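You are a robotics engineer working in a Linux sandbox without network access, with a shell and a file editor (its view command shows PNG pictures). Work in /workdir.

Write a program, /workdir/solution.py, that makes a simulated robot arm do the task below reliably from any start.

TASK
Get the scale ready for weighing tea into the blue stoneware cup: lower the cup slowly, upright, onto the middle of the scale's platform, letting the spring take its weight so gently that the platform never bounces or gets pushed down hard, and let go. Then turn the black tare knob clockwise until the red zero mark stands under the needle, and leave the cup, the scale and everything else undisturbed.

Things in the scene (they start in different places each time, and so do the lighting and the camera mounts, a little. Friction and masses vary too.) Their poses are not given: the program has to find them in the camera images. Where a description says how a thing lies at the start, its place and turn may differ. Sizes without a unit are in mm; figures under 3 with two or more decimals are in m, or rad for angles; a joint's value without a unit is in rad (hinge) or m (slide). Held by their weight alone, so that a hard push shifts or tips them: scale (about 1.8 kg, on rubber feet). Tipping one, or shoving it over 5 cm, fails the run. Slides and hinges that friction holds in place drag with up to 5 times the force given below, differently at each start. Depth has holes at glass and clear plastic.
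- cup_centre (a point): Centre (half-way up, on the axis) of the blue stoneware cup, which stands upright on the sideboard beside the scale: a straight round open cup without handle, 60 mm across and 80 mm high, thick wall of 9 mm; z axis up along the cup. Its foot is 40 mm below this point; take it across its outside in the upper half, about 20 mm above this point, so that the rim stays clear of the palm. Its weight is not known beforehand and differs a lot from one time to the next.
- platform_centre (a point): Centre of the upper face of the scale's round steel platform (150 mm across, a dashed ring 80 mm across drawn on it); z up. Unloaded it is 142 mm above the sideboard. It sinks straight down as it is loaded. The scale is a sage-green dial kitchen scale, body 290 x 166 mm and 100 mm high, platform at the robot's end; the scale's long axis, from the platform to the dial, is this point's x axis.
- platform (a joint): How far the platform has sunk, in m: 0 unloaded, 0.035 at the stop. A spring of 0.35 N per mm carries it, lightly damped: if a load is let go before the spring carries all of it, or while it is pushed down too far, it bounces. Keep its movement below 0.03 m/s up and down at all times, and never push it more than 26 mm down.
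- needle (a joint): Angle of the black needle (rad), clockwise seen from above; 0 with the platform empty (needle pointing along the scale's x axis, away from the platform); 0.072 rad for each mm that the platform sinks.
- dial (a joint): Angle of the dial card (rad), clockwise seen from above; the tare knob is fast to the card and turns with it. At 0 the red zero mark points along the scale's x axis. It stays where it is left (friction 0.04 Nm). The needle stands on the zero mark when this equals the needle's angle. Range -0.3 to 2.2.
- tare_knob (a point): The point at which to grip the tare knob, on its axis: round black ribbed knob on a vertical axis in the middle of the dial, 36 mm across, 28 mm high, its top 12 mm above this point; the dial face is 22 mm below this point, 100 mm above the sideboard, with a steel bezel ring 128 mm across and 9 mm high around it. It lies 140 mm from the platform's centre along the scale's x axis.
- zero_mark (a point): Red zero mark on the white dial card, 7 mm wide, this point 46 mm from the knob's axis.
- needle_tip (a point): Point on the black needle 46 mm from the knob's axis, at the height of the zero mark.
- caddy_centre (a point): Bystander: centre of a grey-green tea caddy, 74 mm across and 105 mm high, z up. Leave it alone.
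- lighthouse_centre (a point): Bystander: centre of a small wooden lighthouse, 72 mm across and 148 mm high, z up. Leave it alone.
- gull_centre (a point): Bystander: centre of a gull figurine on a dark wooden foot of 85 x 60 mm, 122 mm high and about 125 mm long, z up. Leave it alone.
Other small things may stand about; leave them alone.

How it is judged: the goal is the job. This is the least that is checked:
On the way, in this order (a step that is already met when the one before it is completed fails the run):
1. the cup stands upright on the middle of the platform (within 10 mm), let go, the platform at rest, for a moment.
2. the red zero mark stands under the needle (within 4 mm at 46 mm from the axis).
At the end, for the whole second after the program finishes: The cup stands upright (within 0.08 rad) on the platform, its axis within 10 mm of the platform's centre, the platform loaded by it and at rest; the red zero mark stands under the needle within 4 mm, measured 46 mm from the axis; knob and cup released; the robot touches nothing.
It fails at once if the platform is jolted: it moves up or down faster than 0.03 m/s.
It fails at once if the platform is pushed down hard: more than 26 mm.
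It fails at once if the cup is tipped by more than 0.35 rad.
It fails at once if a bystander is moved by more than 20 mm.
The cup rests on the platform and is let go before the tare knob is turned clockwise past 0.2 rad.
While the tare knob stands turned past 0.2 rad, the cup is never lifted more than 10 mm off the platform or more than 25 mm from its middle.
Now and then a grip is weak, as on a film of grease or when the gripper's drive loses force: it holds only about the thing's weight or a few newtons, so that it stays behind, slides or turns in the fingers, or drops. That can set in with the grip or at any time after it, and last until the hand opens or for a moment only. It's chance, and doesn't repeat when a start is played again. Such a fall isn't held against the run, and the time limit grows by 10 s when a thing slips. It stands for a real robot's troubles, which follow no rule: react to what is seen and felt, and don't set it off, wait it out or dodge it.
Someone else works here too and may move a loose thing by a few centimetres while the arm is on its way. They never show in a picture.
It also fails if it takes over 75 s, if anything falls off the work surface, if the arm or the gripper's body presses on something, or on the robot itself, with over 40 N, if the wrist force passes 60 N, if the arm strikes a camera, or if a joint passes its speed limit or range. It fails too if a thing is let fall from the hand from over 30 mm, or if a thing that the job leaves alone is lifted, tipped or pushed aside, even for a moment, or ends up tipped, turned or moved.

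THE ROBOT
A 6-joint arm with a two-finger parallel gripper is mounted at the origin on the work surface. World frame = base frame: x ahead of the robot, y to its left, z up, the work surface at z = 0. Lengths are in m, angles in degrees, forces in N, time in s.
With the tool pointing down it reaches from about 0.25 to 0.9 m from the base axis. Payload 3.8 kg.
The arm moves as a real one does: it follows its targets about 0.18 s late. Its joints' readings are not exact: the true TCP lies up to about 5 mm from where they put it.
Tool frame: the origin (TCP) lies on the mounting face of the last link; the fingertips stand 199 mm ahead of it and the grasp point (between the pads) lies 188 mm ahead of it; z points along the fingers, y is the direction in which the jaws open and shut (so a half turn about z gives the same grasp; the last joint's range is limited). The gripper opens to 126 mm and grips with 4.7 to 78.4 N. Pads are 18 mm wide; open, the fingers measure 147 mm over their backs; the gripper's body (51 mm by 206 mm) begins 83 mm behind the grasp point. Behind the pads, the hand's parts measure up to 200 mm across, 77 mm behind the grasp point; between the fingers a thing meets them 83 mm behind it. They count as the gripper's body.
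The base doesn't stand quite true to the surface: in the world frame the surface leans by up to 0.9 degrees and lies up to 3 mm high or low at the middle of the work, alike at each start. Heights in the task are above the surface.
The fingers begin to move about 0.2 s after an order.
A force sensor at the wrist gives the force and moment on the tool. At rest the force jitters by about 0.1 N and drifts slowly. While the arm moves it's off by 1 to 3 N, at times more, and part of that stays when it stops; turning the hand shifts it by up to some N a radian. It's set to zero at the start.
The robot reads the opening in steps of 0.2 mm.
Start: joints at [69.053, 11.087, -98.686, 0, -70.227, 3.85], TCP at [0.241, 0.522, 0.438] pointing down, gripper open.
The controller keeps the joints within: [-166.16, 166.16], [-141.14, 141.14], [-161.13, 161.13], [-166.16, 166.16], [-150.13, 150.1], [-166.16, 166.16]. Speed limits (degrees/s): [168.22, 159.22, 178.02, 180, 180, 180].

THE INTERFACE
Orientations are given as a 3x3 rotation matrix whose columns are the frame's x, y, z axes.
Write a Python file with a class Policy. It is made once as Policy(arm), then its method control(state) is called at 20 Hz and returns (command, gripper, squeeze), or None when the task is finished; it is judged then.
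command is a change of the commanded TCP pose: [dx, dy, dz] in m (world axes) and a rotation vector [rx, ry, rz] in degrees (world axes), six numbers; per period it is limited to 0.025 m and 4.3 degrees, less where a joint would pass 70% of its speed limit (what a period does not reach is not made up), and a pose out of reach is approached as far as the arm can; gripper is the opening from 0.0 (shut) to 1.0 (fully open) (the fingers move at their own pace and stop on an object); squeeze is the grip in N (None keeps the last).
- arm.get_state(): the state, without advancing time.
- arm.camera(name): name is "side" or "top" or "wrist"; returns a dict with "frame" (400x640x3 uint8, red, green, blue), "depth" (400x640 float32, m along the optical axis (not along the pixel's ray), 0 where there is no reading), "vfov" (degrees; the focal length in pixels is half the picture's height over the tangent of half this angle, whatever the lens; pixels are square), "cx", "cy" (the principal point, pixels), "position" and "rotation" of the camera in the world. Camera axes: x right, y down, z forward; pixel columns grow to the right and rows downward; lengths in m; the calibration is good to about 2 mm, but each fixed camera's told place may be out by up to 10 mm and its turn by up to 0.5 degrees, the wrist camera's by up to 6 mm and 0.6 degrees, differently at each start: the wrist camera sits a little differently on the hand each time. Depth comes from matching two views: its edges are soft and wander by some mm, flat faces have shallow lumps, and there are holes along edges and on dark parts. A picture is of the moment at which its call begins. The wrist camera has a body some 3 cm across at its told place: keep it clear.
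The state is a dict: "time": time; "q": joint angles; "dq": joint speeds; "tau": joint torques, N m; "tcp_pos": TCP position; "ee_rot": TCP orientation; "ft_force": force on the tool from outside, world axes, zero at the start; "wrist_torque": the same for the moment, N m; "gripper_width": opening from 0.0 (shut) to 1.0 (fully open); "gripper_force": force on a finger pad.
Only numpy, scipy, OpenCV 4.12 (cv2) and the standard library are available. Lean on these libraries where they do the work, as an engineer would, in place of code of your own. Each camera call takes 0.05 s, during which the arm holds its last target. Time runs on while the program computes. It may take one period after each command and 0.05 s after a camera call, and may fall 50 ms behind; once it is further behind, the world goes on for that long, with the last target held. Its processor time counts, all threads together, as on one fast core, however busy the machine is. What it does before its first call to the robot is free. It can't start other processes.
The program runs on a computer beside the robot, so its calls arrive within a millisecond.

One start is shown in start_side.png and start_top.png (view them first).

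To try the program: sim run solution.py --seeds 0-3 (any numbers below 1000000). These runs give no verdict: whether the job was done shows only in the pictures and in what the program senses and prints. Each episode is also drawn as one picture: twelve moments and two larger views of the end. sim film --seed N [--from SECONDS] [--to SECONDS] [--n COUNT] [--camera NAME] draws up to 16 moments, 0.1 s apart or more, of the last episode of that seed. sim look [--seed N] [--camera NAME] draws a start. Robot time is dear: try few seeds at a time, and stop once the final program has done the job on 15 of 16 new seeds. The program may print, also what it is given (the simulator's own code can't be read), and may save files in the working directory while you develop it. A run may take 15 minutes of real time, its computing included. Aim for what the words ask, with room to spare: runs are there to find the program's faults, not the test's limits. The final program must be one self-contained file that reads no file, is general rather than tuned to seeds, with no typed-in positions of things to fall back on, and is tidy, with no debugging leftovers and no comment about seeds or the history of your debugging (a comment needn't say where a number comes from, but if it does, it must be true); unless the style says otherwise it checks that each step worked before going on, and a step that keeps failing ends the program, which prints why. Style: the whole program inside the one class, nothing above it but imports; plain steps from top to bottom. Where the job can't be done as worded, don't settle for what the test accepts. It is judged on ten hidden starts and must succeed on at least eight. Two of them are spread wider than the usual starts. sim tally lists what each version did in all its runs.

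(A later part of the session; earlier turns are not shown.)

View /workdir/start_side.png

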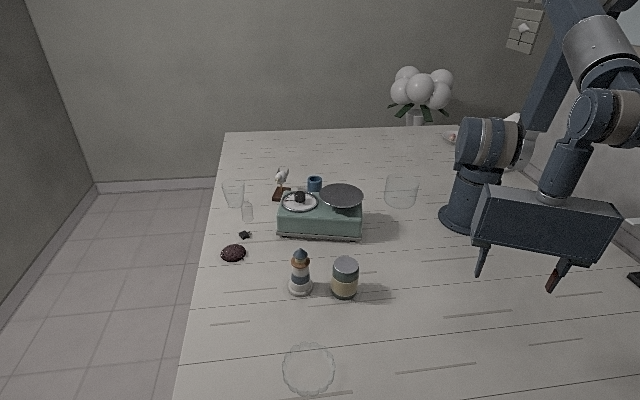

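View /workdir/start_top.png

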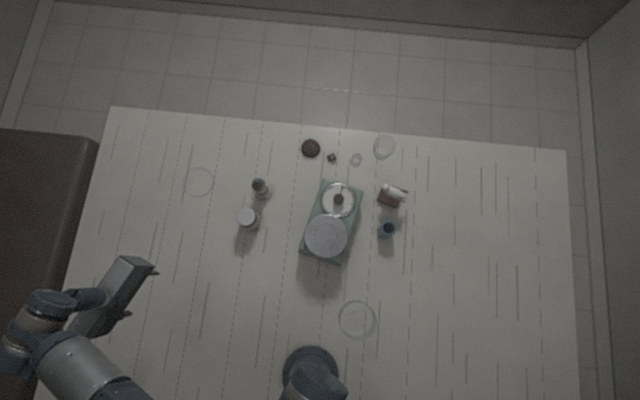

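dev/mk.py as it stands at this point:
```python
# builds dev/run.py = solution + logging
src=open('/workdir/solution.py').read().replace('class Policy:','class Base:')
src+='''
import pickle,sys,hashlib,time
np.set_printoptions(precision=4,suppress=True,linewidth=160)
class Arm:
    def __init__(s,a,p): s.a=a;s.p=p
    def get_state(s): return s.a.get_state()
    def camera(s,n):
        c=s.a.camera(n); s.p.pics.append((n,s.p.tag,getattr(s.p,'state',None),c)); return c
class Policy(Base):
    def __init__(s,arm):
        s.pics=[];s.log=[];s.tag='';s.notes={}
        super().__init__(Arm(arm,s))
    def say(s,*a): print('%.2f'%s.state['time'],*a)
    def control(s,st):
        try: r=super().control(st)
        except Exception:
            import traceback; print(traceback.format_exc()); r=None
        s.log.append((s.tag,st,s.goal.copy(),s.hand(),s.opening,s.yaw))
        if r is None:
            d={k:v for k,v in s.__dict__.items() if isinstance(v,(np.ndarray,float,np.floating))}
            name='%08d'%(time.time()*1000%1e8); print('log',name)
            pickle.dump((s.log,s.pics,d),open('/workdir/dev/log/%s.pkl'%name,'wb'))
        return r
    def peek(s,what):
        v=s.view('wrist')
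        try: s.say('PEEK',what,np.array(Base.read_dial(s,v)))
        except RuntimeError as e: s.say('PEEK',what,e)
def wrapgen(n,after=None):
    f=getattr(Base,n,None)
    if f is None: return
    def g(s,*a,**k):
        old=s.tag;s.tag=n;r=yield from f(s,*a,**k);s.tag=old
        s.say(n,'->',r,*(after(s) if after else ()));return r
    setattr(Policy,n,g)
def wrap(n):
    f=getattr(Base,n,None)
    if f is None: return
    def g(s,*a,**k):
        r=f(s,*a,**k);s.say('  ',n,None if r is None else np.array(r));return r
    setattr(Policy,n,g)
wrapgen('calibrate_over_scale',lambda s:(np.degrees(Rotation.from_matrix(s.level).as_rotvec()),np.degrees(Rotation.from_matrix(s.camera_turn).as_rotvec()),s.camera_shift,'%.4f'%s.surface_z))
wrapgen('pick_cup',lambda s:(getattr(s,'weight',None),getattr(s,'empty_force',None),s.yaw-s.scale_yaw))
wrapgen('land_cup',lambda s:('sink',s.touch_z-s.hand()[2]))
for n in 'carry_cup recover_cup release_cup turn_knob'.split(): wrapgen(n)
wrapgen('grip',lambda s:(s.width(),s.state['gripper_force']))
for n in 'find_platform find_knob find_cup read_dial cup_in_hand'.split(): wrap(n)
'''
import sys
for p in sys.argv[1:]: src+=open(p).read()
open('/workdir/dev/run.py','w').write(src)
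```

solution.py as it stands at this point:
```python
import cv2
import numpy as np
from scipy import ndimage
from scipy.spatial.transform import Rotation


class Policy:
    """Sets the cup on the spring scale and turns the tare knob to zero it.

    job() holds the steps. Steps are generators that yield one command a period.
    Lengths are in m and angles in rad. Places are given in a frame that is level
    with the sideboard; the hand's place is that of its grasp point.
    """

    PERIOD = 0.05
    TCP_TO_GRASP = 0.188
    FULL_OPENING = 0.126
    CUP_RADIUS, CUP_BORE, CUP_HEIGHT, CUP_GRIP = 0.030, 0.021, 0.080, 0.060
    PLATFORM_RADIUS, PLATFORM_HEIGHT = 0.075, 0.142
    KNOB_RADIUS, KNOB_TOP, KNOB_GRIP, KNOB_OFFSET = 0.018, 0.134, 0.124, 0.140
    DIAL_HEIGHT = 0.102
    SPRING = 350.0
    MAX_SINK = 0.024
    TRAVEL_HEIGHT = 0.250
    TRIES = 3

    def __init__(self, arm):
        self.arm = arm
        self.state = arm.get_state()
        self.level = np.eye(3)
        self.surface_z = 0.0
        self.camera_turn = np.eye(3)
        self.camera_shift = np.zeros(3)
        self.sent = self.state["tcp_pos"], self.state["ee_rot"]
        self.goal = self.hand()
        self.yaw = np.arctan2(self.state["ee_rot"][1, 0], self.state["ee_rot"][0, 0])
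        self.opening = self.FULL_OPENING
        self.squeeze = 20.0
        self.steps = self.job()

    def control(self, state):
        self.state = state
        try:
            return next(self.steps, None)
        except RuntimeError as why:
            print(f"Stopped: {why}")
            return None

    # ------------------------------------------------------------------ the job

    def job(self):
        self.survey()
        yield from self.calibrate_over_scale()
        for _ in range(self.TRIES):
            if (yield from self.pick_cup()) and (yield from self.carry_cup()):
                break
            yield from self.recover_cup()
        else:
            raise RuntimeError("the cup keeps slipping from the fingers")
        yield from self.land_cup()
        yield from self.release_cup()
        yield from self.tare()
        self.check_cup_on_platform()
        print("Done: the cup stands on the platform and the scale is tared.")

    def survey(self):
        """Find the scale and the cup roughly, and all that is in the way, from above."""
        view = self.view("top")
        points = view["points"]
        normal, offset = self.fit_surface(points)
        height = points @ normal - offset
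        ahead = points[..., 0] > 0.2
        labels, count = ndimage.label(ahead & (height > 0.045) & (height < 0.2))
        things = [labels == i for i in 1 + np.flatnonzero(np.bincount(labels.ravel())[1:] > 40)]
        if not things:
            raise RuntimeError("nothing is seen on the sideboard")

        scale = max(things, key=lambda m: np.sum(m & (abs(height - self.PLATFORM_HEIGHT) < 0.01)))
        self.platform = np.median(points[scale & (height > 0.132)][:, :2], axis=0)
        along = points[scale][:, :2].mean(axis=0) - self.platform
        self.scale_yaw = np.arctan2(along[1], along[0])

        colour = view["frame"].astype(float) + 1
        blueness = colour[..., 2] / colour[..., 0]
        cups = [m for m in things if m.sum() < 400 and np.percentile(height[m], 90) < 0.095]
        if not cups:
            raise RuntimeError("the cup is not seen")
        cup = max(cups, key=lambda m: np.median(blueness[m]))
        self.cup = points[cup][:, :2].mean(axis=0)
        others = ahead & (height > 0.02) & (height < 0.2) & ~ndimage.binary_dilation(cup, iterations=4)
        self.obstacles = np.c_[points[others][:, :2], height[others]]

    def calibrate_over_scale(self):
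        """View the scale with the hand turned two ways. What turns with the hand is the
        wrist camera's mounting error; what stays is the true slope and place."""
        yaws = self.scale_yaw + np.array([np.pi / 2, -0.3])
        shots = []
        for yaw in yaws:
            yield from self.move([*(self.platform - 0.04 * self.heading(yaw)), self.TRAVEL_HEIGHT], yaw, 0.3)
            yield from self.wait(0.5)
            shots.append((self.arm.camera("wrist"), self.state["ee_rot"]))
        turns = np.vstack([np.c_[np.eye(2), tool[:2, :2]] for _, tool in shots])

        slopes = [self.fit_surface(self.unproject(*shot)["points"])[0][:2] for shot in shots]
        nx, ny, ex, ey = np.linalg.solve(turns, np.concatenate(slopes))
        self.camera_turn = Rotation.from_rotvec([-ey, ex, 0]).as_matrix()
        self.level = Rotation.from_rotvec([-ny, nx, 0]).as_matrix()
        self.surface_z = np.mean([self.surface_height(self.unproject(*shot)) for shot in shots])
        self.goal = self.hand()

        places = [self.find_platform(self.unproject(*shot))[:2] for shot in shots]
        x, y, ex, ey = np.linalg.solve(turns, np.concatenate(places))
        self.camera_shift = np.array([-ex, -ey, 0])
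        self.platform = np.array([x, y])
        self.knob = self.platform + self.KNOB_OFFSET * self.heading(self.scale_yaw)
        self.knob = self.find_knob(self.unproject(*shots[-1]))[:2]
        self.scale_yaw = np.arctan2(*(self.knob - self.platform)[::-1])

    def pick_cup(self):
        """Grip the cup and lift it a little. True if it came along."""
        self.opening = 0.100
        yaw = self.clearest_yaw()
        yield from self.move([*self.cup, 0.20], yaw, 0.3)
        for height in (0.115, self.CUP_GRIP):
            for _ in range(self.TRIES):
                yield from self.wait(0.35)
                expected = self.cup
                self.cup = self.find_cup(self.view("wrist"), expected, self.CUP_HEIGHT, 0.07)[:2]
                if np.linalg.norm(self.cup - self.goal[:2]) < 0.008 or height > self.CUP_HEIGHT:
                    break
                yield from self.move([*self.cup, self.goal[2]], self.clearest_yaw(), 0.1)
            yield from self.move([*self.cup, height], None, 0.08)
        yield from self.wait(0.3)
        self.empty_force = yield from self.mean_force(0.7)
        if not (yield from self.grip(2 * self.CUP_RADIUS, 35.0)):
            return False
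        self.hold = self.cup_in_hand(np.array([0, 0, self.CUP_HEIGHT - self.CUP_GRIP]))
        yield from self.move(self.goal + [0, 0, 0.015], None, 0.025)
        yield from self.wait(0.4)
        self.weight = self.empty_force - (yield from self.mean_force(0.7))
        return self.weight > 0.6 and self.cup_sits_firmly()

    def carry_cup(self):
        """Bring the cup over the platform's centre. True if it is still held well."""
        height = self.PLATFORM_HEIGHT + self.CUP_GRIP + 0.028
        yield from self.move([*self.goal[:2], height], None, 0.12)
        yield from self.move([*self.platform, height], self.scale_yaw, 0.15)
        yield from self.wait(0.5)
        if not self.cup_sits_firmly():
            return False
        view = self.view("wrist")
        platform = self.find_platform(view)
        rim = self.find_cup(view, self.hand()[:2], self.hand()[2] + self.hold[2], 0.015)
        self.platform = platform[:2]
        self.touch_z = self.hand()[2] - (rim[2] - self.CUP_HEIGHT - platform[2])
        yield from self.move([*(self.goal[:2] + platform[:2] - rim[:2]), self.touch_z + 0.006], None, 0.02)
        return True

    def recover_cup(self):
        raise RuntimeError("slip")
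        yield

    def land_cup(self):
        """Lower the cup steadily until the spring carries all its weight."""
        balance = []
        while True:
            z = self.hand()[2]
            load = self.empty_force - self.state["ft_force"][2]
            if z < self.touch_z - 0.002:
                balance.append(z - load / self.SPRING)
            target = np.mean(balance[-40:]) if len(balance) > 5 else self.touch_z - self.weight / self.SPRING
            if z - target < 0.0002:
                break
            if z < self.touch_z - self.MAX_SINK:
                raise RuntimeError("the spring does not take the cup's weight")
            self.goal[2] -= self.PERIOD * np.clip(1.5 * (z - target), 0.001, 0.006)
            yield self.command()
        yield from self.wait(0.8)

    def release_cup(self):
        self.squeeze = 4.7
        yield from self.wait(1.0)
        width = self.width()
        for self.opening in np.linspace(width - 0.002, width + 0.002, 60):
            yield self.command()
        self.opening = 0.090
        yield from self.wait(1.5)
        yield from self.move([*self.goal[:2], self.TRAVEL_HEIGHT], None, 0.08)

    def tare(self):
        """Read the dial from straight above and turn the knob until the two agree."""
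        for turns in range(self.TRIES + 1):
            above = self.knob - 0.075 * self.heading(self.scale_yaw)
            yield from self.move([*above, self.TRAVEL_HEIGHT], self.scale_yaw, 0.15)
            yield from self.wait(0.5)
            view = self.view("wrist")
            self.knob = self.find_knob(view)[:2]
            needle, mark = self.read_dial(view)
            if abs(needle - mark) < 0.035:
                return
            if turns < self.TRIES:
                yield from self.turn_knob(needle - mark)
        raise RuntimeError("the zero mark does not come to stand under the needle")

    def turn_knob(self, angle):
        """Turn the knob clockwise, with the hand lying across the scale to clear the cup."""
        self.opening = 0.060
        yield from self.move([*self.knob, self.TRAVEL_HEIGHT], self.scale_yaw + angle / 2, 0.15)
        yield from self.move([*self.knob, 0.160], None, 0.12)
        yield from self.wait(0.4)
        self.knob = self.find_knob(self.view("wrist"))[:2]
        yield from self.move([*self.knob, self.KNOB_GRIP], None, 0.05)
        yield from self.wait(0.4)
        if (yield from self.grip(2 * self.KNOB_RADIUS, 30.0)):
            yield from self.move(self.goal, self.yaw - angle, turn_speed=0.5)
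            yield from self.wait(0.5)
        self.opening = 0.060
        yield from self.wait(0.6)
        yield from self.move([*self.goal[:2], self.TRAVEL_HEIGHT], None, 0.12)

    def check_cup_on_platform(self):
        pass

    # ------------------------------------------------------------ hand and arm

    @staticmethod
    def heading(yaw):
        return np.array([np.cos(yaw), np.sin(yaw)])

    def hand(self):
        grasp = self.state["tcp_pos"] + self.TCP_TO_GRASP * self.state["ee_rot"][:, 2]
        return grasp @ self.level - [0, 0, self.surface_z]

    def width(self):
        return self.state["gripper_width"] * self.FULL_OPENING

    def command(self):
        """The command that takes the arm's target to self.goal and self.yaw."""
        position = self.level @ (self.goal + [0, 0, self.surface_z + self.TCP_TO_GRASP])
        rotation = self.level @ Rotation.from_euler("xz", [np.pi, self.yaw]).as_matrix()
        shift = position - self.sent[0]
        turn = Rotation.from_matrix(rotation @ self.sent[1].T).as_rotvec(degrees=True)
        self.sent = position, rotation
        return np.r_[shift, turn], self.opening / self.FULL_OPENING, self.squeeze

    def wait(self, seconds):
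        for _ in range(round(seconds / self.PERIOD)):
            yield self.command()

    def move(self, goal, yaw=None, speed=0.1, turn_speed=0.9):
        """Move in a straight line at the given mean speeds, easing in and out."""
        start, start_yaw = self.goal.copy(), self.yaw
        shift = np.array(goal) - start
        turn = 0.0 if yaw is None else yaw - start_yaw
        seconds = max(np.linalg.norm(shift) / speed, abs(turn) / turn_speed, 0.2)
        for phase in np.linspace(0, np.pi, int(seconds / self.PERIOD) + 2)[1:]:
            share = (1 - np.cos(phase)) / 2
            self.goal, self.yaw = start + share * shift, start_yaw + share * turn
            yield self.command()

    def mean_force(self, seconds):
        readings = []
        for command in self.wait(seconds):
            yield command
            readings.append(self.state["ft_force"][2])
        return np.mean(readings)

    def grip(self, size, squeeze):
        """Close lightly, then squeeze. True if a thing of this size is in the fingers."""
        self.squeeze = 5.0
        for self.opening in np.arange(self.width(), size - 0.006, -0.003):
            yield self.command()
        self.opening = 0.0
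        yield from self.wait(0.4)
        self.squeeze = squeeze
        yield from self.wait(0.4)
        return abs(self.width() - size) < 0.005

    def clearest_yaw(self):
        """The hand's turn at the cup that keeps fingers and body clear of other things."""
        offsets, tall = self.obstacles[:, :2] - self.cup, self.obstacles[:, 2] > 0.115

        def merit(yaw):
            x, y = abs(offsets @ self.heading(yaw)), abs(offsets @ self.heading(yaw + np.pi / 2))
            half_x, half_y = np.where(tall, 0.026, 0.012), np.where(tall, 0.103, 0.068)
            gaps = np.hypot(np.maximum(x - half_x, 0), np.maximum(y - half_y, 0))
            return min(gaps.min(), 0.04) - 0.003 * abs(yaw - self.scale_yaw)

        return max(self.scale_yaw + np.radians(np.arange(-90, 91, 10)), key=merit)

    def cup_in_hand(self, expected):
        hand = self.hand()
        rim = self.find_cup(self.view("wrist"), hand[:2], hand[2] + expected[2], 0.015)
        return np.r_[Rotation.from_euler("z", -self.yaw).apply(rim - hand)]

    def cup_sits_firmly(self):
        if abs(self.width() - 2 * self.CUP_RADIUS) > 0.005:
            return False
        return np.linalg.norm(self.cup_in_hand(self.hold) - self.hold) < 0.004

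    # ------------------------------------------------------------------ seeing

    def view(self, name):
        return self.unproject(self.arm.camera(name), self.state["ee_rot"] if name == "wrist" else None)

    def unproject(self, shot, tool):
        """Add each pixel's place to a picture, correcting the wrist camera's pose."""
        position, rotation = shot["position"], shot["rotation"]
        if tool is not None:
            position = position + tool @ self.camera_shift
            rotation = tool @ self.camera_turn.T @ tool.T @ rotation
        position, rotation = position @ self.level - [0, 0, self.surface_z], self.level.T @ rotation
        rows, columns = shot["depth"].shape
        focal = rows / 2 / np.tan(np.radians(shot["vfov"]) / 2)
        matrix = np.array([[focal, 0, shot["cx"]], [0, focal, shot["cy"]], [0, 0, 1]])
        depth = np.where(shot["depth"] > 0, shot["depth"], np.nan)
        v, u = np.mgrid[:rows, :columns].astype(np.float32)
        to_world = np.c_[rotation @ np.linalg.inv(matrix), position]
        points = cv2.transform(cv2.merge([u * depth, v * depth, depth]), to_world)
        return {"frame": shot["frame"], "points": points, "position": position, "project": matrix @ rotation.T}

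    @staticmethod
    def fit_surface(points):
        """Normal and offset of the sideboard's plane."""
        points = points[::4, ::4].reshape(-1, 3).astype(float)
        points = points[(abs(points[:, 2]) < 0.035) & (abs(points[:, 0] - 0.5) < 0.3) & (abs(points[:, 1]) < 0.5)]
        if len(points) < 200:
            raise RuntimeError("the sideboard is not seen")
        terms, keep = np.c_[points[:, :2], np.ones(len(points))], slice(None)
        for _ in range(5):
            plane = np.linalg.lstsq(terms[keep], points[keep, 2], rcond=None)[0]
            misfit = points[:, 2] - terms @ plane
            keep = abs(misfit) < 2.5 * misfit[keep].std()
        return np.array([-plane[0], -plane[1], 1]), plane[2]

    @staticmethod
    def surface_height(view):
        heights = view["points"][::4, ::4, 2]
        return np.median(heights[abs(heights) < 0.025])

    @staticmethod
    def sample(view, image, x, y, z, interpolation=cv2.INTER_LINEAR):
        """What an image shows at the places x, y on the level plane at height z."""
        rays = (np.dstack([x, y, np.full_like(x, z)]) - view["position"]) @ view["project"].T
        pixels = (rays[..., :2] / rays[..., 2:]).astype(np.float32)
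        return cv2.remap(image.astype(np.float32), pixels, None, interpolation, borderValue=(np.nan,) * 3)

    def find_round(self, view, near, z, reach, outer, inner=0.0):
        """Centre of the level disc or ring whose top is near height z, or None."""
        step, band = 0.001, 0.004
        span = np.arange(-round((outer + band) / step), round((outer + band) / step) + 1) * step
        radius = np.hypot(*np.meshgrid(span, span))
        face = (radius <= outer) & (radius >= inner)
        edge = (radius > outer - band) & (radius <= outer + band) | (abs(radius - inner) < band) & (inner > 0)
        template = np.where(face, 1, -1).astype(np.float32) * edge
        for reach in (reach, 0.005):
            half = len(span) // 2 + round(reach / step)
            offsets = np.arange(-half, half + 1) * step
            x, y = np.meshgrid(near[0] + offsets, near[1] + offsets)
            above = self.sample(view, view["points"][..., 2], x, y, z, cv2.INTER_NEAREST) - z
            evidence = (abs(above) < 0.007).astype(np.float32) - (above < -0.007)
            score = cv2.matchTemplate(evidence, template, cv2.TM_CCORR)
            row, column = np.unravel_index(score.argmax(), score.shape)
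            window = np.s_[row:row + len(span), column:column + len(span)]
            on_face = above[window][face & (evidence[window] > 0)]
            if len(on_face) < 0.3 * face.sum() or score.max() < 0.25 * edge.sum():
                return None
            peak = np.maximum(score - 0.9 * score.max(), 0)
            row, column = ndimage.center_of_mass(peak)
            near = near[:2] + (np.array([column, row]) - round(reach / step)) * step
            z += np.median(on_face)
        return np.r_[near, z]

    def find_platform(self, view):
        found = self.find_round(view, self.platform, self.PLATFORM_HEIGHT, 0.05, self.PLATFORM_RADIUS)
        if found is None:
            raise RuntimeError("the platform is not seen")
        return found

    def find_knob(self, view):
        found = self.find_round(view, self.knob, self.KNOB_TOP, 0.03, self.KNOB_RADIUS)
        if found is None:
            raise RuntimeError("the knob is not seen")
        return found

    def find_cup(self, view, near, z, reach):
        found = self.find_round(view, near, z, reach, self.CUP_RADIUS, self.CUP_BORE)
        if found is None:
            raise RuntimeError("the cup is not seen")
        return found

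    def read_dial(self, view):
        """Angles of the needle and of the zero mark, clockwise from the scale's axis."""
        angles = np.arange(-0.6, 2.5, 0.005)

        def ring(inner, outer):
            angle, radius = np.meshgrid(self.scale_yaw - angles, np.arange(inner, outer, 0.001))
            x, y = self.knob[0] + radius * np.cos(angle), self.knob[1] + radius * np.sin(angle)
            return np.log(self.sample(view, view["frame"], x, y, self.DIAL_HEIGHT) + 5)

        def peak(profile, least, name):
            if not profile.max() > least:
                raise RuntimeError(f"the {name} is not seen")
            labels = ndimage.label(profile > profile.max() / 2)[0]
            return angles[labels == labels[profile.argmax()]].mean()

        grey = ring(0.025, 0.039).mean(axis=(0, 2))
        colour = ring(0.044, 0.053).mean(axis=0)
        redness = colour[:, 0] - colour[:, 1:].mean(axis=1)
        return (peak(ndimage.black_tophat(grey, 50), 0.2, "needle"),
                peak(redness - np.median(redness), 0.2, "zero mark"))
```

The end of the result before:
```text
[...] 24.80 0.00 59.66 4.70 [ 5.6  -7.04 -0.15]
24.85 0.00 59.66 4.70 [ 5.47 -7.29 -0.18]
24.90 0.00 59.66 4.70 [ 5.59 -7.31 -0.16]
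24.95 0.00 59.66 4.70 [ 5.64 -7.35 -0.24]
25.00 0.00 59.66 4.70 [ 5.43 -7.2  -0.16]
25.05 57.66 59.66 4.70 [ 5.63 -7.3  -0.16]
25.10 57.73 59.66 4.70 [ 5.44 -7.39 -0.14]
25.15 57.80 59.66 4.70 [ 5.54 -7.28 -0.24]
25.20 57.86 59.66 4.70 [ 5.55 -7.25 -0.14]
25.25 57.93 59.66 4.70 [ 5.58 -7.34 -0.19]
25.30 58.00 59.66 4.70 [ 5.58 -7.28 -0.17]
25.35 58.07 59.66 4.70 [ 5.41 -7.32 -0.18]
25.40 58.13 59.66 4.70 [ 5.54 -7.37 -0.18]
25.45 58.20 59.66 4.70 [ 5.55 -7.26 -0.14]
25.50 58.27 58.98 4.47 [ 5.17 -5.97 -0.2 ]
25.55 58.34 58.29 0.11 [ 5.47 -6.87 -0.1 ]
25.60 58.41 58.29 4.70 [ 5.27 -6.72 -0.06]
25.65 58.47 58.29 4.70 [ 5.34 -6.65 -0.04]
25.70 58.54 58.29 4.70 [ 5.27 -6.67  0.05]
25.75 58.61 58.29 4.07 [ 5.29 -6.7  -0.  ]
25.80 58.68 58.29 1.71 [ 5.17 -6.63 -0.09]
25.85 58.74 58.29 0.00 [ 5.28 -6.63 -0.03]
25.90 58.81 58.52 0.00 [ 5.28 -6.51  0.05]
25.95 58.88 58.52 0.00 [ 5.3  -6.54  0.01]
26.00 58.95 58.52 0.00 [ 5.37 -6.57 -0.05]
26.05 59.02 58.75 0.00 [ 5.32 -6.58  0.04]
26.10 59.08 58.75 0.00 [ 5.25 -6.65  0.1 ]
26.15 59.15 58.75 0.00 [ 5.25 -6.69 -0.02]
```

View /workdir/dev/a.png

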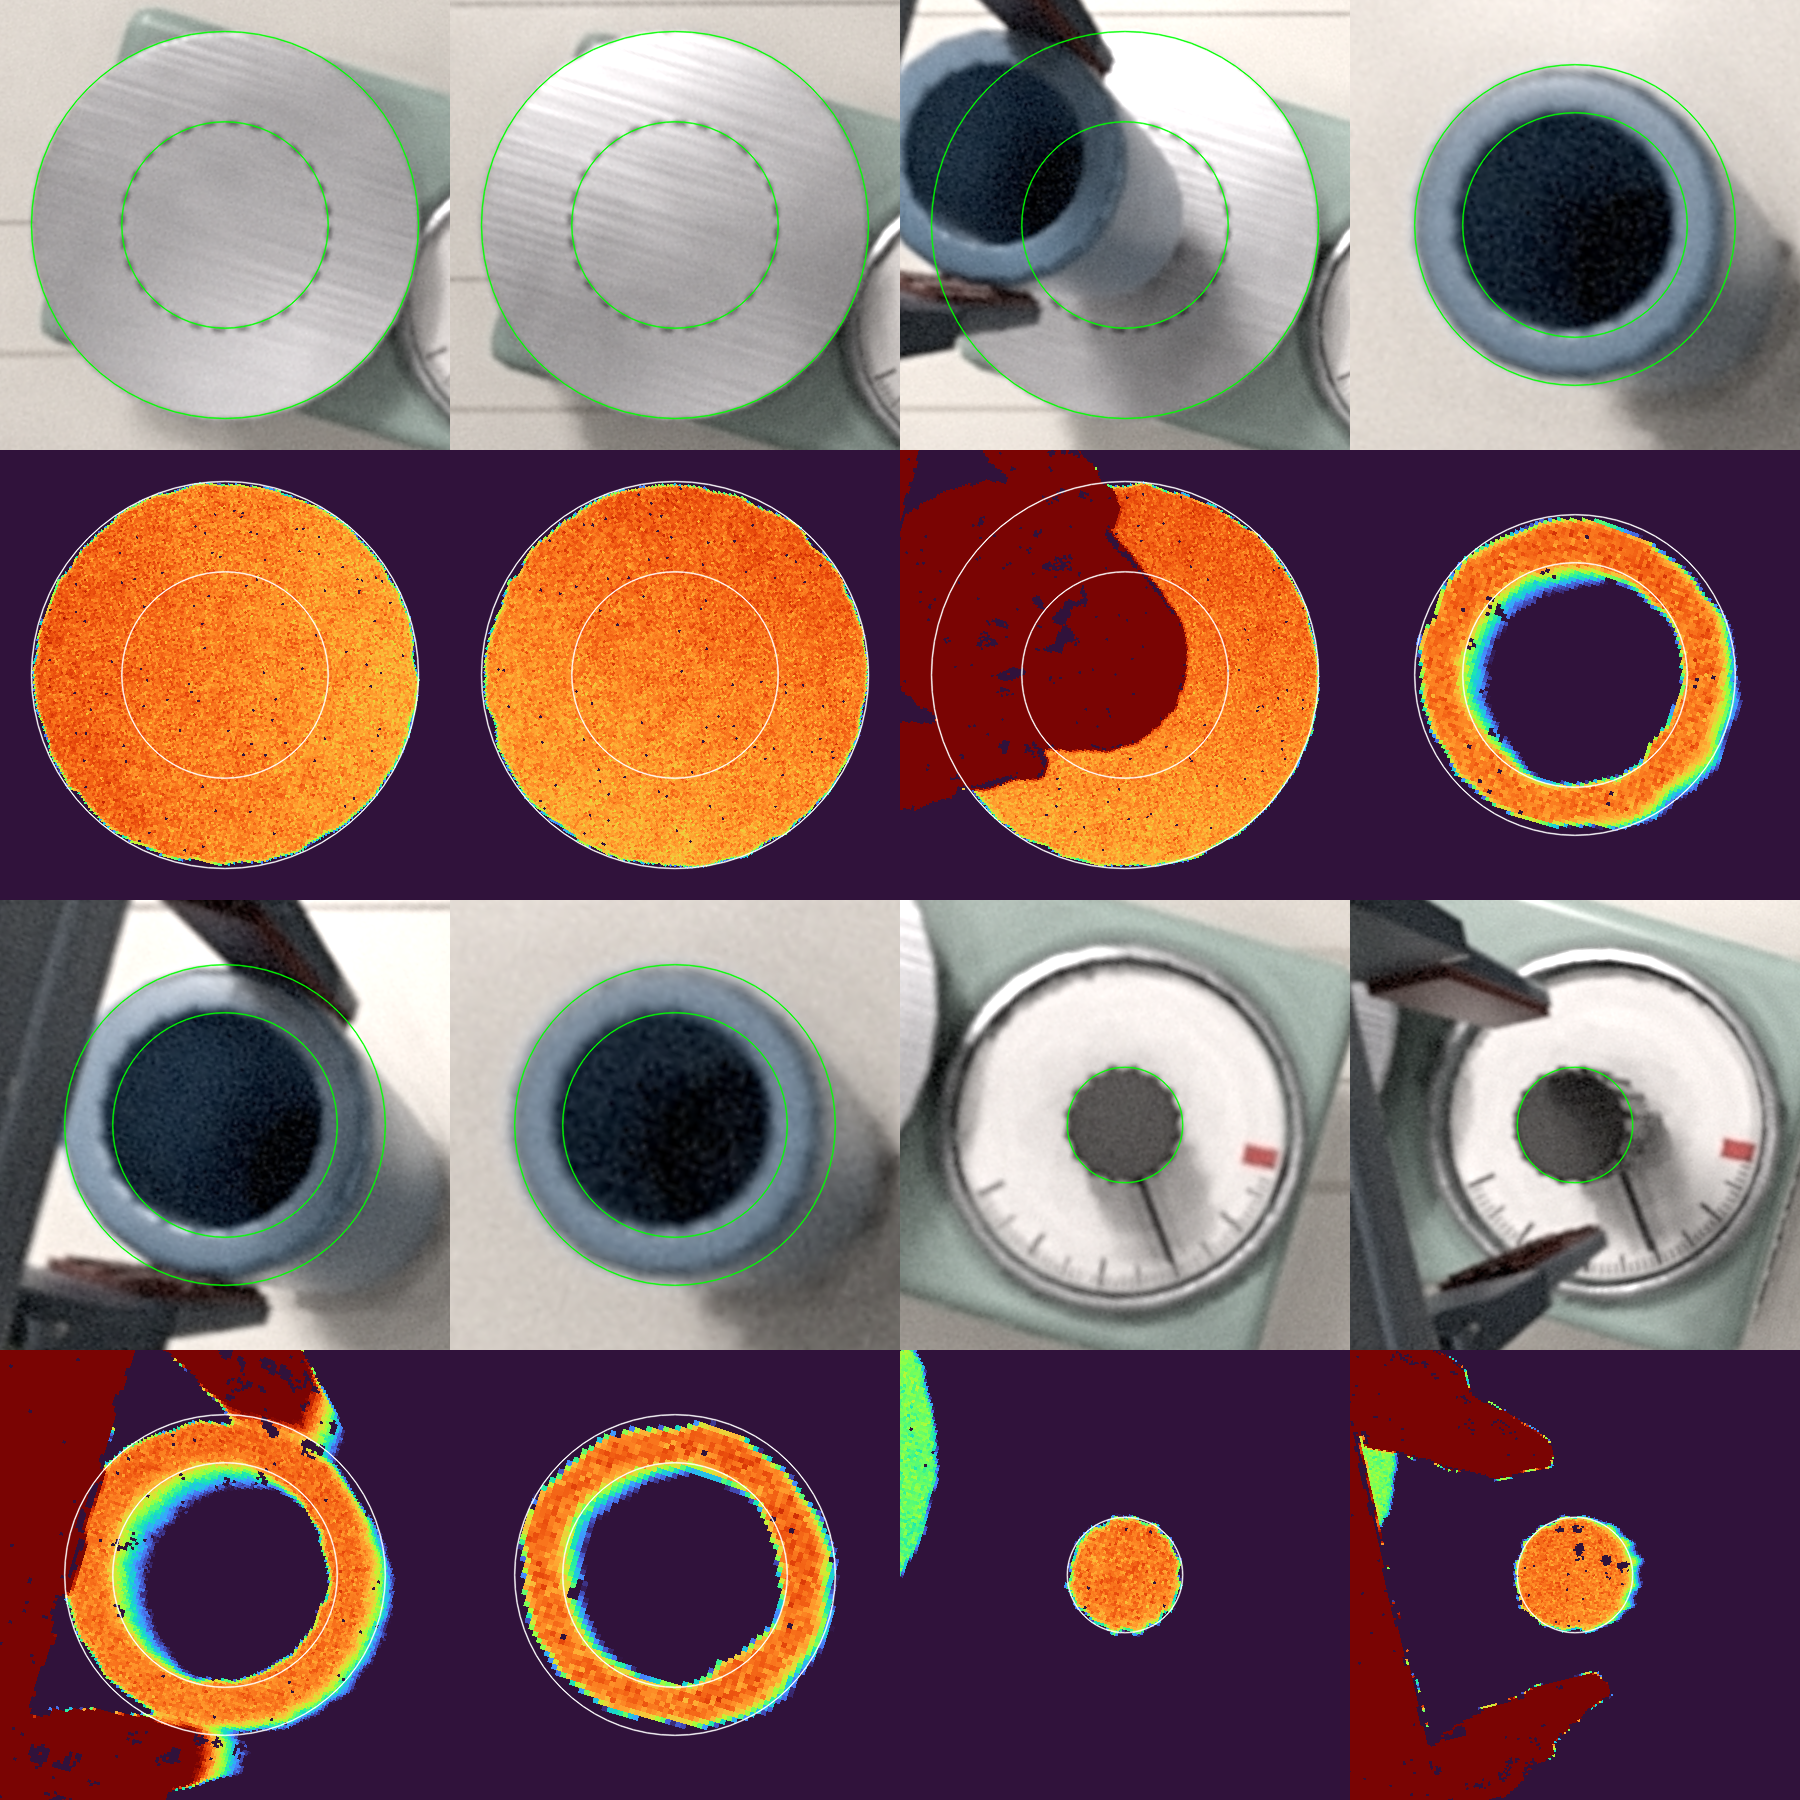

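```bash
cd /workdir; cat > dev/ed1.py <<'E'
s=open('solution.py').read()
a=s.index("    def job(self):"); b=s.index("    # ------------------------------------------------------------ hand and arm")
s=s[:a]+'''    def job(self):
        self.survey()
        yield from self.calibrate_over_scale()
        yield from self.put_cup_on_platform()
        yield from self.tare()
        yield from self.look_down_on(self.platform)
        if not self.cup_stands_centred():
            raise RuntimeError("the cup no longer stands in the middle of the platform")
        print("Done: the cup stands on the platform and the scale is tared.")

    def survey(self):
        """Find the scale and the cup roughly, and all that is in the way, from above."""
        view = self.view("top")
        points = view["points"]
        normal, offset = self.fit_surface(points)
        height = points @ normal - offset
        standing = (points[..., 0] > 0.2) & (height > 0.02) & (height < 0.2)
        labels = ndimage.label(standing & (height > 0.045))[0]
        things = [labels == i for i in 1 + np.flatnonzero(np.bincount(labels.ravel())[1:] > 40)]
        low_things = [m for m in things if m.sum() < 400 and np.percentile(height[m], 90) < 0.095]
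        if not low_things:
            raise RuntimeError("the cup is not seen")

        platform_high = abs(height - self.PLATFORM_HEIGHT) < 0.01
        scale = max(things, key=lambda m: np.sum(m & platform_high))
        if np.sum(scale & platform_high) < 400:
            raise RuntimeError("the scale is not seen")
        self.platform = np.median(points[scale & platform_high][:, :2], axis=0)
        along = points[scale][:, :2].mean(axis=0) - self.platform
        self.scale_yaw = np.arctan2(along[1], along[0])

        blueness = view["frame"][..., 2] / (view["frame"][..., 0] + 1.0)
        cup = max(low_things, key=lambda m: np.median(blueness[m]))
        self.rim = np.r_[points[cup][:, :2].mean(axis=0), self.CUP_HEIGHT]
        others = standing & ~ndimage.binary_dilation(cup, iterations=4)
        self.obstacles = np.c_[points[others][:, :2], height[others]]

    def calibrate_over_scale(self):
        """View the platform with the hand turned two ways. What turns with the hand is
        the wrist camera's mounting error; what stays is the true slope and place."""
        shots = []
        for yaw in self.scale_yaw + np.array([1.7, -0.4]):
            beside = self.platform - 0.045 * self.heading(yaw)
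            yield from self.move([*beside, self.goal[2]], yaw, 0.3, 1.1)
            yield from self.move([*beside, self.PLATFORM_HEIGHT + 0.04], yaw, 0.12)
            yield from self.wait(0.3)
            shots.append((self.arm.camera("wrist"), self.state["ee_rot"]))
        turns = np.vstack([np.c_[np.eye(2), tool[:2, :2]] for _, tool in shots])

        slopes = [self.fit_surface(self.unproject(*shot)["points"])[0][:2] for shot in shots]
        nx, ny, ex, ey = np.linalg.solve(turns, np.concatenate(slopes))
        self.camera_turn = Rotation.from_rotvec([ey, -ex, 0]).as_matrix()
        self.level = Rotation.from_rotvec([-ny, nx, 0]).as_matrix()
        heights = np.array([self.unproject(*shot)["points"][::4, ::4, 2] for shot in shots])
        self.surface_z = np.median(heights[abs(heights) < 0.025])
        self.goal = self.hand()

        places = [self.find_platform(self.unproject(*shot))[:2] for shot in shots]
        x, y, ex, ey = np.linalg.solve(turns, np.concatenate(places))
        self.camera_shift = np.array([-ex, -ey, 0])
        self.platform = np.array([x, y])
        if np.linalg.norm(self.camera_shift) > 0.016:
            raise RuntimeError("the two views of the platform disagree")

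    def put_cup_on_platform(self):
        for _ in range(self.TRIES + 1):
            if (yield from self.pick_cup()) and (yield from self.carry_cup()):
                yield from self.land_cup()
            yield from self.let_go()
            yield from self.find_cup_again()
            if self.cup_stands_centred():
                return
        raise RuntimeError("the cup could not be set on the middle of the platform")

    def pick_cup(self):
        """Grip the cup and lift it clear. True if it came along and sits firmly."""
        self.opening = 0.100
        on_scale = self.rim[2] > self.PLATFORM_HEIGHT
        for above_rim, speed in ((0.12, 0.3), (0.035, 0.1), (-self.GRIP_BELOW_RIM, 0.06)):
            for _ in range(self.TRIES):
                yaw = self.clearest_yaw() if above_rim > 0.1 else self.yaw
                yield from self.move(self.rim + [0, 0, above_rim], yaw, speed)
                yield from self.wait(0.35)
                self.rim = self.find_rim(self.view("wrist"), self.rim, 0.07)
                if self.rim is None:
                    raise RuntimeError("the cup is not seen where it stood")
                if np.linalg.norm(self.rim[:2] - self.goal[:2]) < (0.02 if above_rim > 0.1 else 0.005):
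                    break
                if above_rim < 0.1:
                    yield from self.move([*self.goal[:2], self.rim[2] + 0.035])
                    yield from self.move(self.rim + [0, 0, 0.035], self.clearest_yaw())
            else:
                raise RuntimeError("the hand does not come to stand over the cup")

        self.empty_force = yield from self.mean_force(0.7)
        if not (yield from self.grip(2 * self.CUP_RADIUS, 35.0)):
            return False
        lift, speed = (self.MAX_SINK + 0.008, 0.005) if on_scale else (0.015, 0.025)
        yield from self.move(self.goal + [0, 0, lift], None, speed)
        yield from self.wait(0.4)
        self.weight = self.empty_force - (yield from self.mean_force(0.5))
        if self.weight > 0.6 and self.slide() < 0.005:
            if not on_scale:
                yield from self.carry([*self.goal[:2], self.CARRY_HEIGHT], None, 0.12)
                yield from self.wait(0.3)
            if self.slide() < 0.006:
                return True
        yield from self.put_cup_back(speed if on_scale else 0.1)
        return False

    def put_cup_back(self, speed):
        """Lower a cup that slid in the fingers to where it was taken from."""
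        rim = self.rim_in_hand()
        if rim is not None:
            yield from self.move(self.goal - [0, 0, max(rim[2] - self.rim[2], 0)], None, speed)
            yield from self.wait(0.4)

    def carry_cup(self):
        """Bring the cup's foot to just over the platform's centre. True if it got there."""
        yield from self.carry([*self.platform, self.CARRY_HEIGHT], self.scale_yaw, 0.15)
        yield from self.wait(0.5)
        rim = self.rim_in_hand()
        if rim is None:
            return False
        platform = self.find_platform(self.view("wrist"))
        self.platform = platform[:2]
        self.touch_z = self.hand()[2] - (rim[2] - self.CUP_HEIGHT - platform[2])
        centred = self.goal[:2] + platform[:2] - rim[:2]
        yield from self.carry([*centred, min(self.touch_z + 0.007, self.goal[2])], None, 0.02)
        return self.holds_cup()

    def land_cup(self):
        """Lower the cup in one steady move until the spring carries all its weight."""
        balance = []
        while self.holds_cup():
            z = self.hand()[2]
            carried = self.empty_force - self.state["ft_force"][2]
            if z < self.touch_z - 0.002:
                balance.append(z - carried / self.SPRING)
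            target = np.mean(balance[-40:]) if len(balance) > 5 else self.touch_z - self.weight / self.SPRING
            if z - target < 0.0002:
                break
            if self.goal[2] < self.touch_z - self.MAX_SINK:
                raise RuntimeError("the spring does not take the cup's weight")
            self.goal[2] -= self.PERIOD * np.clip(1.5 * (z - target), 0.001, 0.006)
            yield self.command()
        yield from self.wait(0.4)

    def let_go(self):
        """Let the grip fade, so that what load is left passes over without a jolt."""
        if self.holds_cup():
            self.opening, stop, slack = self.width() - 0.002, self.width() + 0.002, 0
            while slack < 6 and self.opening < stop:
                force = self.state["gripper_force"]
                slack = slack + 1 if force < 0.05 else 0
                self.opening += self.PERIOD * np.clip(0.00004 * force, 0.0002, 0.0012)
                yield self.command()
        self.opening = 0.100
        yield from self.wait(0.6)

    def find_cup_again(self):
        """Look for the released cup, on the platform or on the sideboard."""
        below_hand = self.hand()[:2]
        yield from self.move([*self.goal[:2], self.TRAVEL_HEIGHT + 0.01], None, 0.1)
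        for place in (below_hand, self.platform, self.rim[:2]):
            yield from self.look_down_on(place)
            view = self.view("wrist")
            for z in self.CUP_HEIGHT + np.array([0.135, 0.123, 0]):
                rim = self.find_rim(view, np.r_[place, z], 0.12)
                if rim is not None:
                    self.rim = rim
                    return
        raise RuntimeError("the cup is not seen standing upright")

    def cup_stands_centred(self):
        if self.rim[2] < self.PLATFORM_HEIGHT:
            return False
        view = self.view("wrist")
        rim = self.find_rim(view, self.rim, 0.02)
        platform = self.find_platform(view, self.rim[2] - self.CUP_HEIGHT)
        return rim is not None and np.linalg.norm(rim[:2] - platform[:2]) < 0.007

    def tare(self):
        """Read the dial from straight above and turn the knob until mark and needle agree."""
        self.knob = self.platform + self.KNOB_OFFSET * self.heading(self.scale_yaw)
        for turns in range(self.TRIES + 1):
            yield from self.look_down_on(self.knob, 0.075)
            view = self.view("wrist")
            self.knob = self.find_knob(view)[:2]
            needle, mark = self.read_dial(view)
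            if abs(needle - mark) < 0.035:
                return
            if turns < self.TRIES:
                yield from self.turn_knob(needle - mark)
        raise RuntimeError("the zero mark does not come to stand under the needle")

    def turn_knob(self, angle):
        """Turn the knob clockwise, with the hand lying across the scale to clear the cup."""
        self.opening = 0.060
        yield from self.move([*self.knob, self.TRAVEL_HEIGHT], self.scale_yaw + angle / 2, 0.15)
        yield from self.move([*self.knob, self.KNOB_TOP + 0.022], None, 0.12)
        yield from self.wait(0.35)
        self.knob = self.find_knob(self.view("wrist"))[:2]
        yield from self.move([*self.knob, self.KNOB_GRIP], None, 0.05)
        yield from self.wait(0.3)
        if (yield from self.grip(2 * self.KNOB_RADIUS, 25.0)):
            yield from self.move(self.goal, self.yaw - angle, turn_speed=0.5)
            yield from self.wait(0.4)
        self.opening = 0.060
        yield from self.wait(0.5)
        yield from self.move([*self.goal[:2], self.TRAVEL_HEIGHT], None, 0.12)

'''+s[b:]
s=s.replace("CUP_HEIGHT, CUP_GRIP = 0.030, 0.021, 0.080, 0.060","CUP_HEIGHT, GRIP_BELOW_RIM = 0.030, 0.021, 0.080, 0.020")
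s=s.replace("    TRAVEL_HEIGHT = 0.250\n","    CARRY_HEIGHT = 0.228\n    TRAVEL_HEIGHT = 0.250\n")
s=s.replace('''    def mean_force(self''','''    def carry(self, goal, yaw, speed):
        """Move, but stop at once if the cup leaves the fingers."""
        for command in self.move(goal, yaw, speed):
            yield command
            if not self.holds_cup():
                return

    def look_down_on(self, place, stand_back=0.02):
        behind = place - stand_back * self.heading(self.scale_yaw)
        yield from self.move([*behind, self.TRAVEL_HEIGHT + 0.01], self.scale_yaw, 0.15)
        yield from self.wait(0.45)

    def mean_force(self''')
s=s.replace("self.obstacles[:, :2] - self.cup, self.obstacles[:, 2] > 0.115","self.obstacles[:, :2] - self.rim[:2], self.obstacles[:, 2] > 0.115")
a=s.index("    def cup_in_hand("); b=s.index("    # ------------------------------------------------------------------ seeing")
s=s[:a]+'''    def holds_cup(self):
        return abs(self.width() - 2 * self.CUP_RADIUS) < 0.006

    def rim_in_hand(self):
        """Where the rim of the held cup is, also if it has slid down, or None."""
        if self.holds_cup():
            view = self.view("wrist")
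            for above_hand in (self.GRIP_BELOW_RIM, 0.010, 0.0, -0.010):
                rim = self.find_rim(view, self.hand() + [0, 0, above_hand], 0.015)
                if rim is not None:
                    return rim
        return None

    def slide(self):
        """How far the cup's rim is from where the fingers should hold it."""
        rim = self.rim_in_hand()
        return np.inf if rim is None else np.linalg.norm(rim - self.hand() - [0, 0, self.GRIP_BELOW_RIM])

'''+s[b:]
s=s.replace("self.camera_turn.T @","self.camera_turn @")
a=s.index("    @staticmethod\n    def surface_height"); b=s.index("    @staticmethod\n    def sample")
s=s[:a]+s[b:]
s=s.replace("for reach in (reach, 0.005):","for reach, flatness in ((reach, 0.008), (0.005, 0.003)):")
s=s.replace("(abs(above) < 0.007).astype(np.float32) - (above < -0.007)","(abs(above) < flatness).astype(np.float32) - (above < -flatness)")
s=s.replace('''    def find_platform(self, view):
        found = self.find_round(view, self.platform, self.PLATFORM_HEIGHT,''','''    def find_platform(self, view, z=PLATFORM_HEIGHT):
        found = self.find_round(view, self.platform, z,''')
a=s.index("    def find_cup(self"); b=s.index("    def read_dial")
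s=s[:a]+'''    def find_rim(self, view, near, reach):
        return self.find_round(view, near[:2], near[2], reach, self.CUP_RADIUS, self.CUP_BORE)

'''+s[b:]
s=s.replace('''            labels = ndimage.label(profile > profile.max() / 2)[0]
            return angles[labels == labels[profile.argmax()]].mean()''','''            lit = angles[(profile > 0.4 * profile.max()) & (abs(angles - angles[profile.argmax()]) < 0.2)]
            return (lit[0] + lit[-1]) / 2''').replace("ring(0.044, 0.053)","ring(0.046, 0.053)")
open('solution.py','w').write(s)
m=open('dev/mk.py').read()
m=m.replace("'carry_cup recover_cup release_cup turn_knob'","'carry_cup put_cup_back let_go turn_knob find_cup_again'").replace("'find_platform find_knob find_cup read_dial cup_in_hand'","'find_platform find_knob find_rim read_dial slide'")
m=m.replace("'''\nimport sys","""_r=Base.rim_in_hand
def rih(s):
    r=_r(s)
    if r is not None: s.say('   inhand',Rotation.from_euler('z',-s.yaw).apply(r-s.hand()))
    return r
Policy.rim_in_hand=rih
'''\nimport sys""")
open('dev/mk.py','w').write(m)
E
python3 dev/ed1.py; python3 dev/mk.py; sim run dev/run.py --seeds 0-3
```

```text
seed 0: ran (43.0 s)
  peaks (forces smoothed over 0.04 s; joint_speed as a share of its limit): {'wrist_N': 12.67, 'joint_speed': 0.52}
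  printed:
    5.55    find_platform [ 0.4476 -0.0089  0.1426]
    5.55    find_platform [ 0.4449 -0.0037  0.1419]
    5.55 calibrate_over_scale -> None [-0.0793  0.8107  0.    ] [ 0.4161 -0.077   0.    ] [ 0.0034 -0.0002  0.    ] 0.0042
    7.20    find_rim [0.5121 0.3795 0.0784]
    8.50    find_rim [0.5128 0.378  0.0787]
    9.85    find_rim [0.5132 0.3771 0.079 ]
    12.20 grip -> True 0.058293975903614466 34.97589647769928
    13.70    find_rim [0.5136 0.3764 0.0946]
    13.70    inhand [ 0.0011 -0.0015  0.0203]
    13.70    slide 0.0018622826807726813
    15.35    find_rim [0.5135 0.3761 0.2484]
    15.35    inhand [ 0.0009 -0.0015  0.0204]
    15.35    slide 0.0018072844478690389
    15.35 pick_cup -> True 4.626244012856392 0.030987289344423057 0.0
    18.50    find_rim [ 0.4491 -0.0066  0.2492]
    18.50    inhand [ 0.0011 -0.0014  0.0204]
    18.50    find_platform [ 0.4472 -0.0043  0.1421]
    19.60 carry_cup -> True
    24.15 land_cup -> None sink 0.012814057303269483
    28.70 let_go -> None
    30.15    find_rim [ 0.4467 -0.0035  0.2087]
    30.15 find_cup_again -> None
    30.15    find_rim [ 0.4466 -0.0036  0.2088]
    30.15    find_platform [ 0.4477 -0.0038  0.1289]
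    31.30    find_knob [ 0.582  -0.0445  0.136 ]
    31.30    read_dial [ 0.965 -0.065]
    33.10    find_knob [ 0.5839 -0.0459  0.1371]
    35.40 grip -> True 0.035522891566265064 25.009156465530396
    39.50 turn_knob -> None
    40.55    find_knob [ 0.5824 -0.0449  0.136 ]
    40.55    read_dial [0.97  0.975]
    41.65    find_rim [ 0.4467 -0.0038  0.2088]
    41.65    find_platform [ 0.4481 -0.0039  0.1289]
    Done: the cup stands on the platform and the scale is tared.
    log 21996036
seed 1: ran (44.4 s)
  peaks (forces smoothed over 0.04 s; joint_speed as a share of its limit): {'wrist_N': 10.15, 'joint_speed': 0.53}
  printed:
    5.75    find_platform [ 0.4742 -0.0804  0.1427]
    5.75    find_platform [ 0.4733 -0.0725  0.1421]
    5.75 calibrate_over_scale -> None [-0.0193  0.7678  0.    ] [ 0.0837 -0.1498  0.    ] [0.0029 0.0036 0.    ] 0.0037
    7.15    find_rim [0.487  0.2091 0.0788]
    8.45    find_rim [0.4877 0.2088 0.079 ]
    9.80    find_rim [0.4884 0.2085 0.0791]
    12.15 grip -> True 0.06011566265060241 35.00084713815454
    13.65    find_rim [0.489  0.2086 0.0946]
    13.65    inhand [ 0.0008 -0.0006  0.0199]
    13.65    slide 0.0010090084061042546
    15.30    find_rim [0.488  0.2098 0.2479]
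    15.30    inhand [ 0.0007 -0.0004  0.02  ]
    15.30    slide 0.0008214178876389252
    15.30 pick_cup -> True 3.9370115584806373 0.2309931304002383 0.0
    17.80    find_rim [ 0.4771 -0.0754  0.2487]
    17.80    inhand [ 0.0008 -0.0002  0.02  ]
    17.80    find_platform [ 0.4751 -0.0762  0.1426]
    18.85 carry_cup -> True
    23.15 land_cup -> None sink 0.011218836543500393
    30.60 let_go -> None
    32.00    find_rim [ 0.4743 -0.0773  0.2113]
    32.00 find_cup_again -> None
    32.00    find_rim [ 0.4744 -0.0772  0.2113]
    32.00    find_platform [ 0.4755 -0.0755  0.1317]
    33.15    find_knob [ 0.6108 -0.038   0.1364]
    33.15    read_dial [ 0.8475 -0.0075]
    34.90    find_knob [ 0.6127 -0.038   0.1372]
    37.20 grip -> True 0.035522891566265064 25.0021693110466
    40.95 turn_knob -> None
    41.95    find_knob [ 0.6101 -0.0368  0.1366]
    41.95    read_dial [0.825  0.8425]
    43.05    find_rim [ 0.4742 -0.0761  0.2113]
    43.05    find_platform [ 0.475  -0.0745  0.1317]
    Done: the cup stands on the platform and the scale is tared.
    log 22008500
seed 2: ran (44.65 s)
  peaks (forces smoothed over 0.04 s; joint_speed as a share of its limit): {'wrist_N': 14.72, 'joint_speed': 0.51}; upsets: ['cup was moved 19 mm at 6.2 s']
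  printed:
    5.40    find_platform [0.5165 0.0768 0.1421]
    5.40    find_platform [0.508  0.0795 0.142 ]
    5.40 calibrate_over_scale -> None [-0.1702  0.8111  0.    ] [-0.3109  0.0452  0.    ] [ 0.0035 -0.0039  0.    ] 0.0020
    6.70    find_rim [0.4564 0.3487 0.0785]
    8.00    find_rim [0.457  0.3491 0.0785]
    9.35    find_rim [0.4575 0.3498 0.0787]
    11.70 grip -> True 0.05874939759036145 34.998802808711424
    13.20    find_rim [0.4576 0.3501 0.0942]
    13.20    inhand [0.0002 0.001  0.0201]
    13.20    slide 0.0010488680946161954
    14.85    find_rim [0.4571 0.3507 0.2482]
    14.85    inhand [0.0002 0.0012 0.0202]
    14.85    slide 0.0012083369868306898
    14.85 pick_cup -> True 5.433121678481929 0.024628332088669724 0.0
    17.25    find_rim [0.5132 0.0823 0.2496]
    17.25    inhand [0.0002 0.0011 0.0201]
    17.25    find_platform [0.512  0.0815 0.1421]
    18.35 carry_cup -> True
    23.25 land_cup -> None sink 0.015541911337450365
    30.05 let_go -> None
    31.50    find_rim None
    31.50    find_rim [0.5119 0.0807 0.2062]
    31.50 find_cup_again -> None
    31.50    find_rim [0.5117 0.0805 0.2063]
    31.50    find_platform [0.5126 0.0806 0.1266]
    32.65    find_knob [0.649  0.0466 0.1363]
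    32.65    read_dial [1.13  0.005]
    34.50    find_knob [0.6502 0.0483 0.1368]
    36.80 grip -> True 0.035522891566265064 24.996589422225952
    41.10 turn_knob -> None
    42.20    find_knob [0.6489 0.0475 0.1364]
    42.20    read_dial [1.1275 1.1325]
    43.30    find_rim [0.5119 0.0813 0.2063]
    43.30    find_platform [0.5125 0.081  0.1267]
    Done: the cup stands on the platform and the scale is tared.
    log 22006548
seed 3: ran (43.05 s)
  peaks (forces smoothed over 0.04 s; joint_speed as a share of its limit): {'wrist_N': 8.5, 'joint_speed': 0.51}; upsets: ['cup was moved 25 mm at 0.7 s']
  printed:
    5.60    find_platform [0.5155 0.0247 0.1422]
    5.60    find_platform [0.5151 0.0249 0.1418]
    5.60 calibrate_over_scale -> None [-0.0969  0.8121  0.    ] [ 0.2038 -0.1523  0.    ] [ 0.0003 -0.0001  0.    ] 0.0065
    7.00    find_rim [0.3723 0.3396 0.0779]
    7.65    find_rim [0.3722 0.3395 0.0777]
    8.95    find_rim [0.373  0.3388 0.0777]
    10.30    find_rim [0.3737 0.3379 0.0776]
    12.65 grip -> True 0.058977108433734944 34.99608362690424
    14.15    find_rim [0.3741 0.3389 0.0932]
    14.15    inhand [ 0.0012 -0.0006  0.0199]
    14.15    slide 0.001367435017485291
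    15.80    find_rim [0.374  0.3383 0.2479]
    15.80    inhand [ 0.001  -0.0004  0.0199]
    15.80    slide 0.0010527311973739686
    15.80 pick_cup -> True 3.109180228817293 -0.2949461157534394 0.0
    18.65    find_rim [0.5167 0.025  0.2487]
    18.65    inhand [ 0.0011 -0.0005  0.0198]
    18.65    find_platform [0.5143 0.0256 0.1422]
    19.70 carry_cup -> True
    23.50 land_cup -> None sink 0.00852416860666158
    29.85 let_go -> None
    31.25    find_rim [0.5136 0.0256 0.213 ]
    31.25 find_cup_again -> None
    31.25    find_rim [0.5135 0.0255 0.2129]
    31.25    find_platform [0.5146 0.0259 0.1334]
    32.40    find_knob [0.6553 0.0326 0.1362]
    32.40    read_dial [0.645 0.075]
    34.15    find_knob [0.6574 0.032  0.1369]
    36.45 grip -> True 0.035522891566265064 25.00243842601776
    39.60 turn_knob -> None
    40.60    find_knob [0.6552 0.0335 0.1363]
    40.60    read_dial [0.6725 0.6625]
    41.70    find_rim [0.5141 0.0257 0.2129]
    41.70    find_platform [0.5145 0.026  0.1334]
    Done: the cup stands on the platform and the scale is tared.
    log 22005401
seed 0 drawn, picture: /workdir/pics/film_12_0.png
seed 1 drawn, picture: /workdir/pics/film_12_1.png
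seed 2 drawn, picture: /workdir/pics/film_12_2.png
seed 3 drawn, picture: /workdir/pics/film_12_3.png
4 run
```

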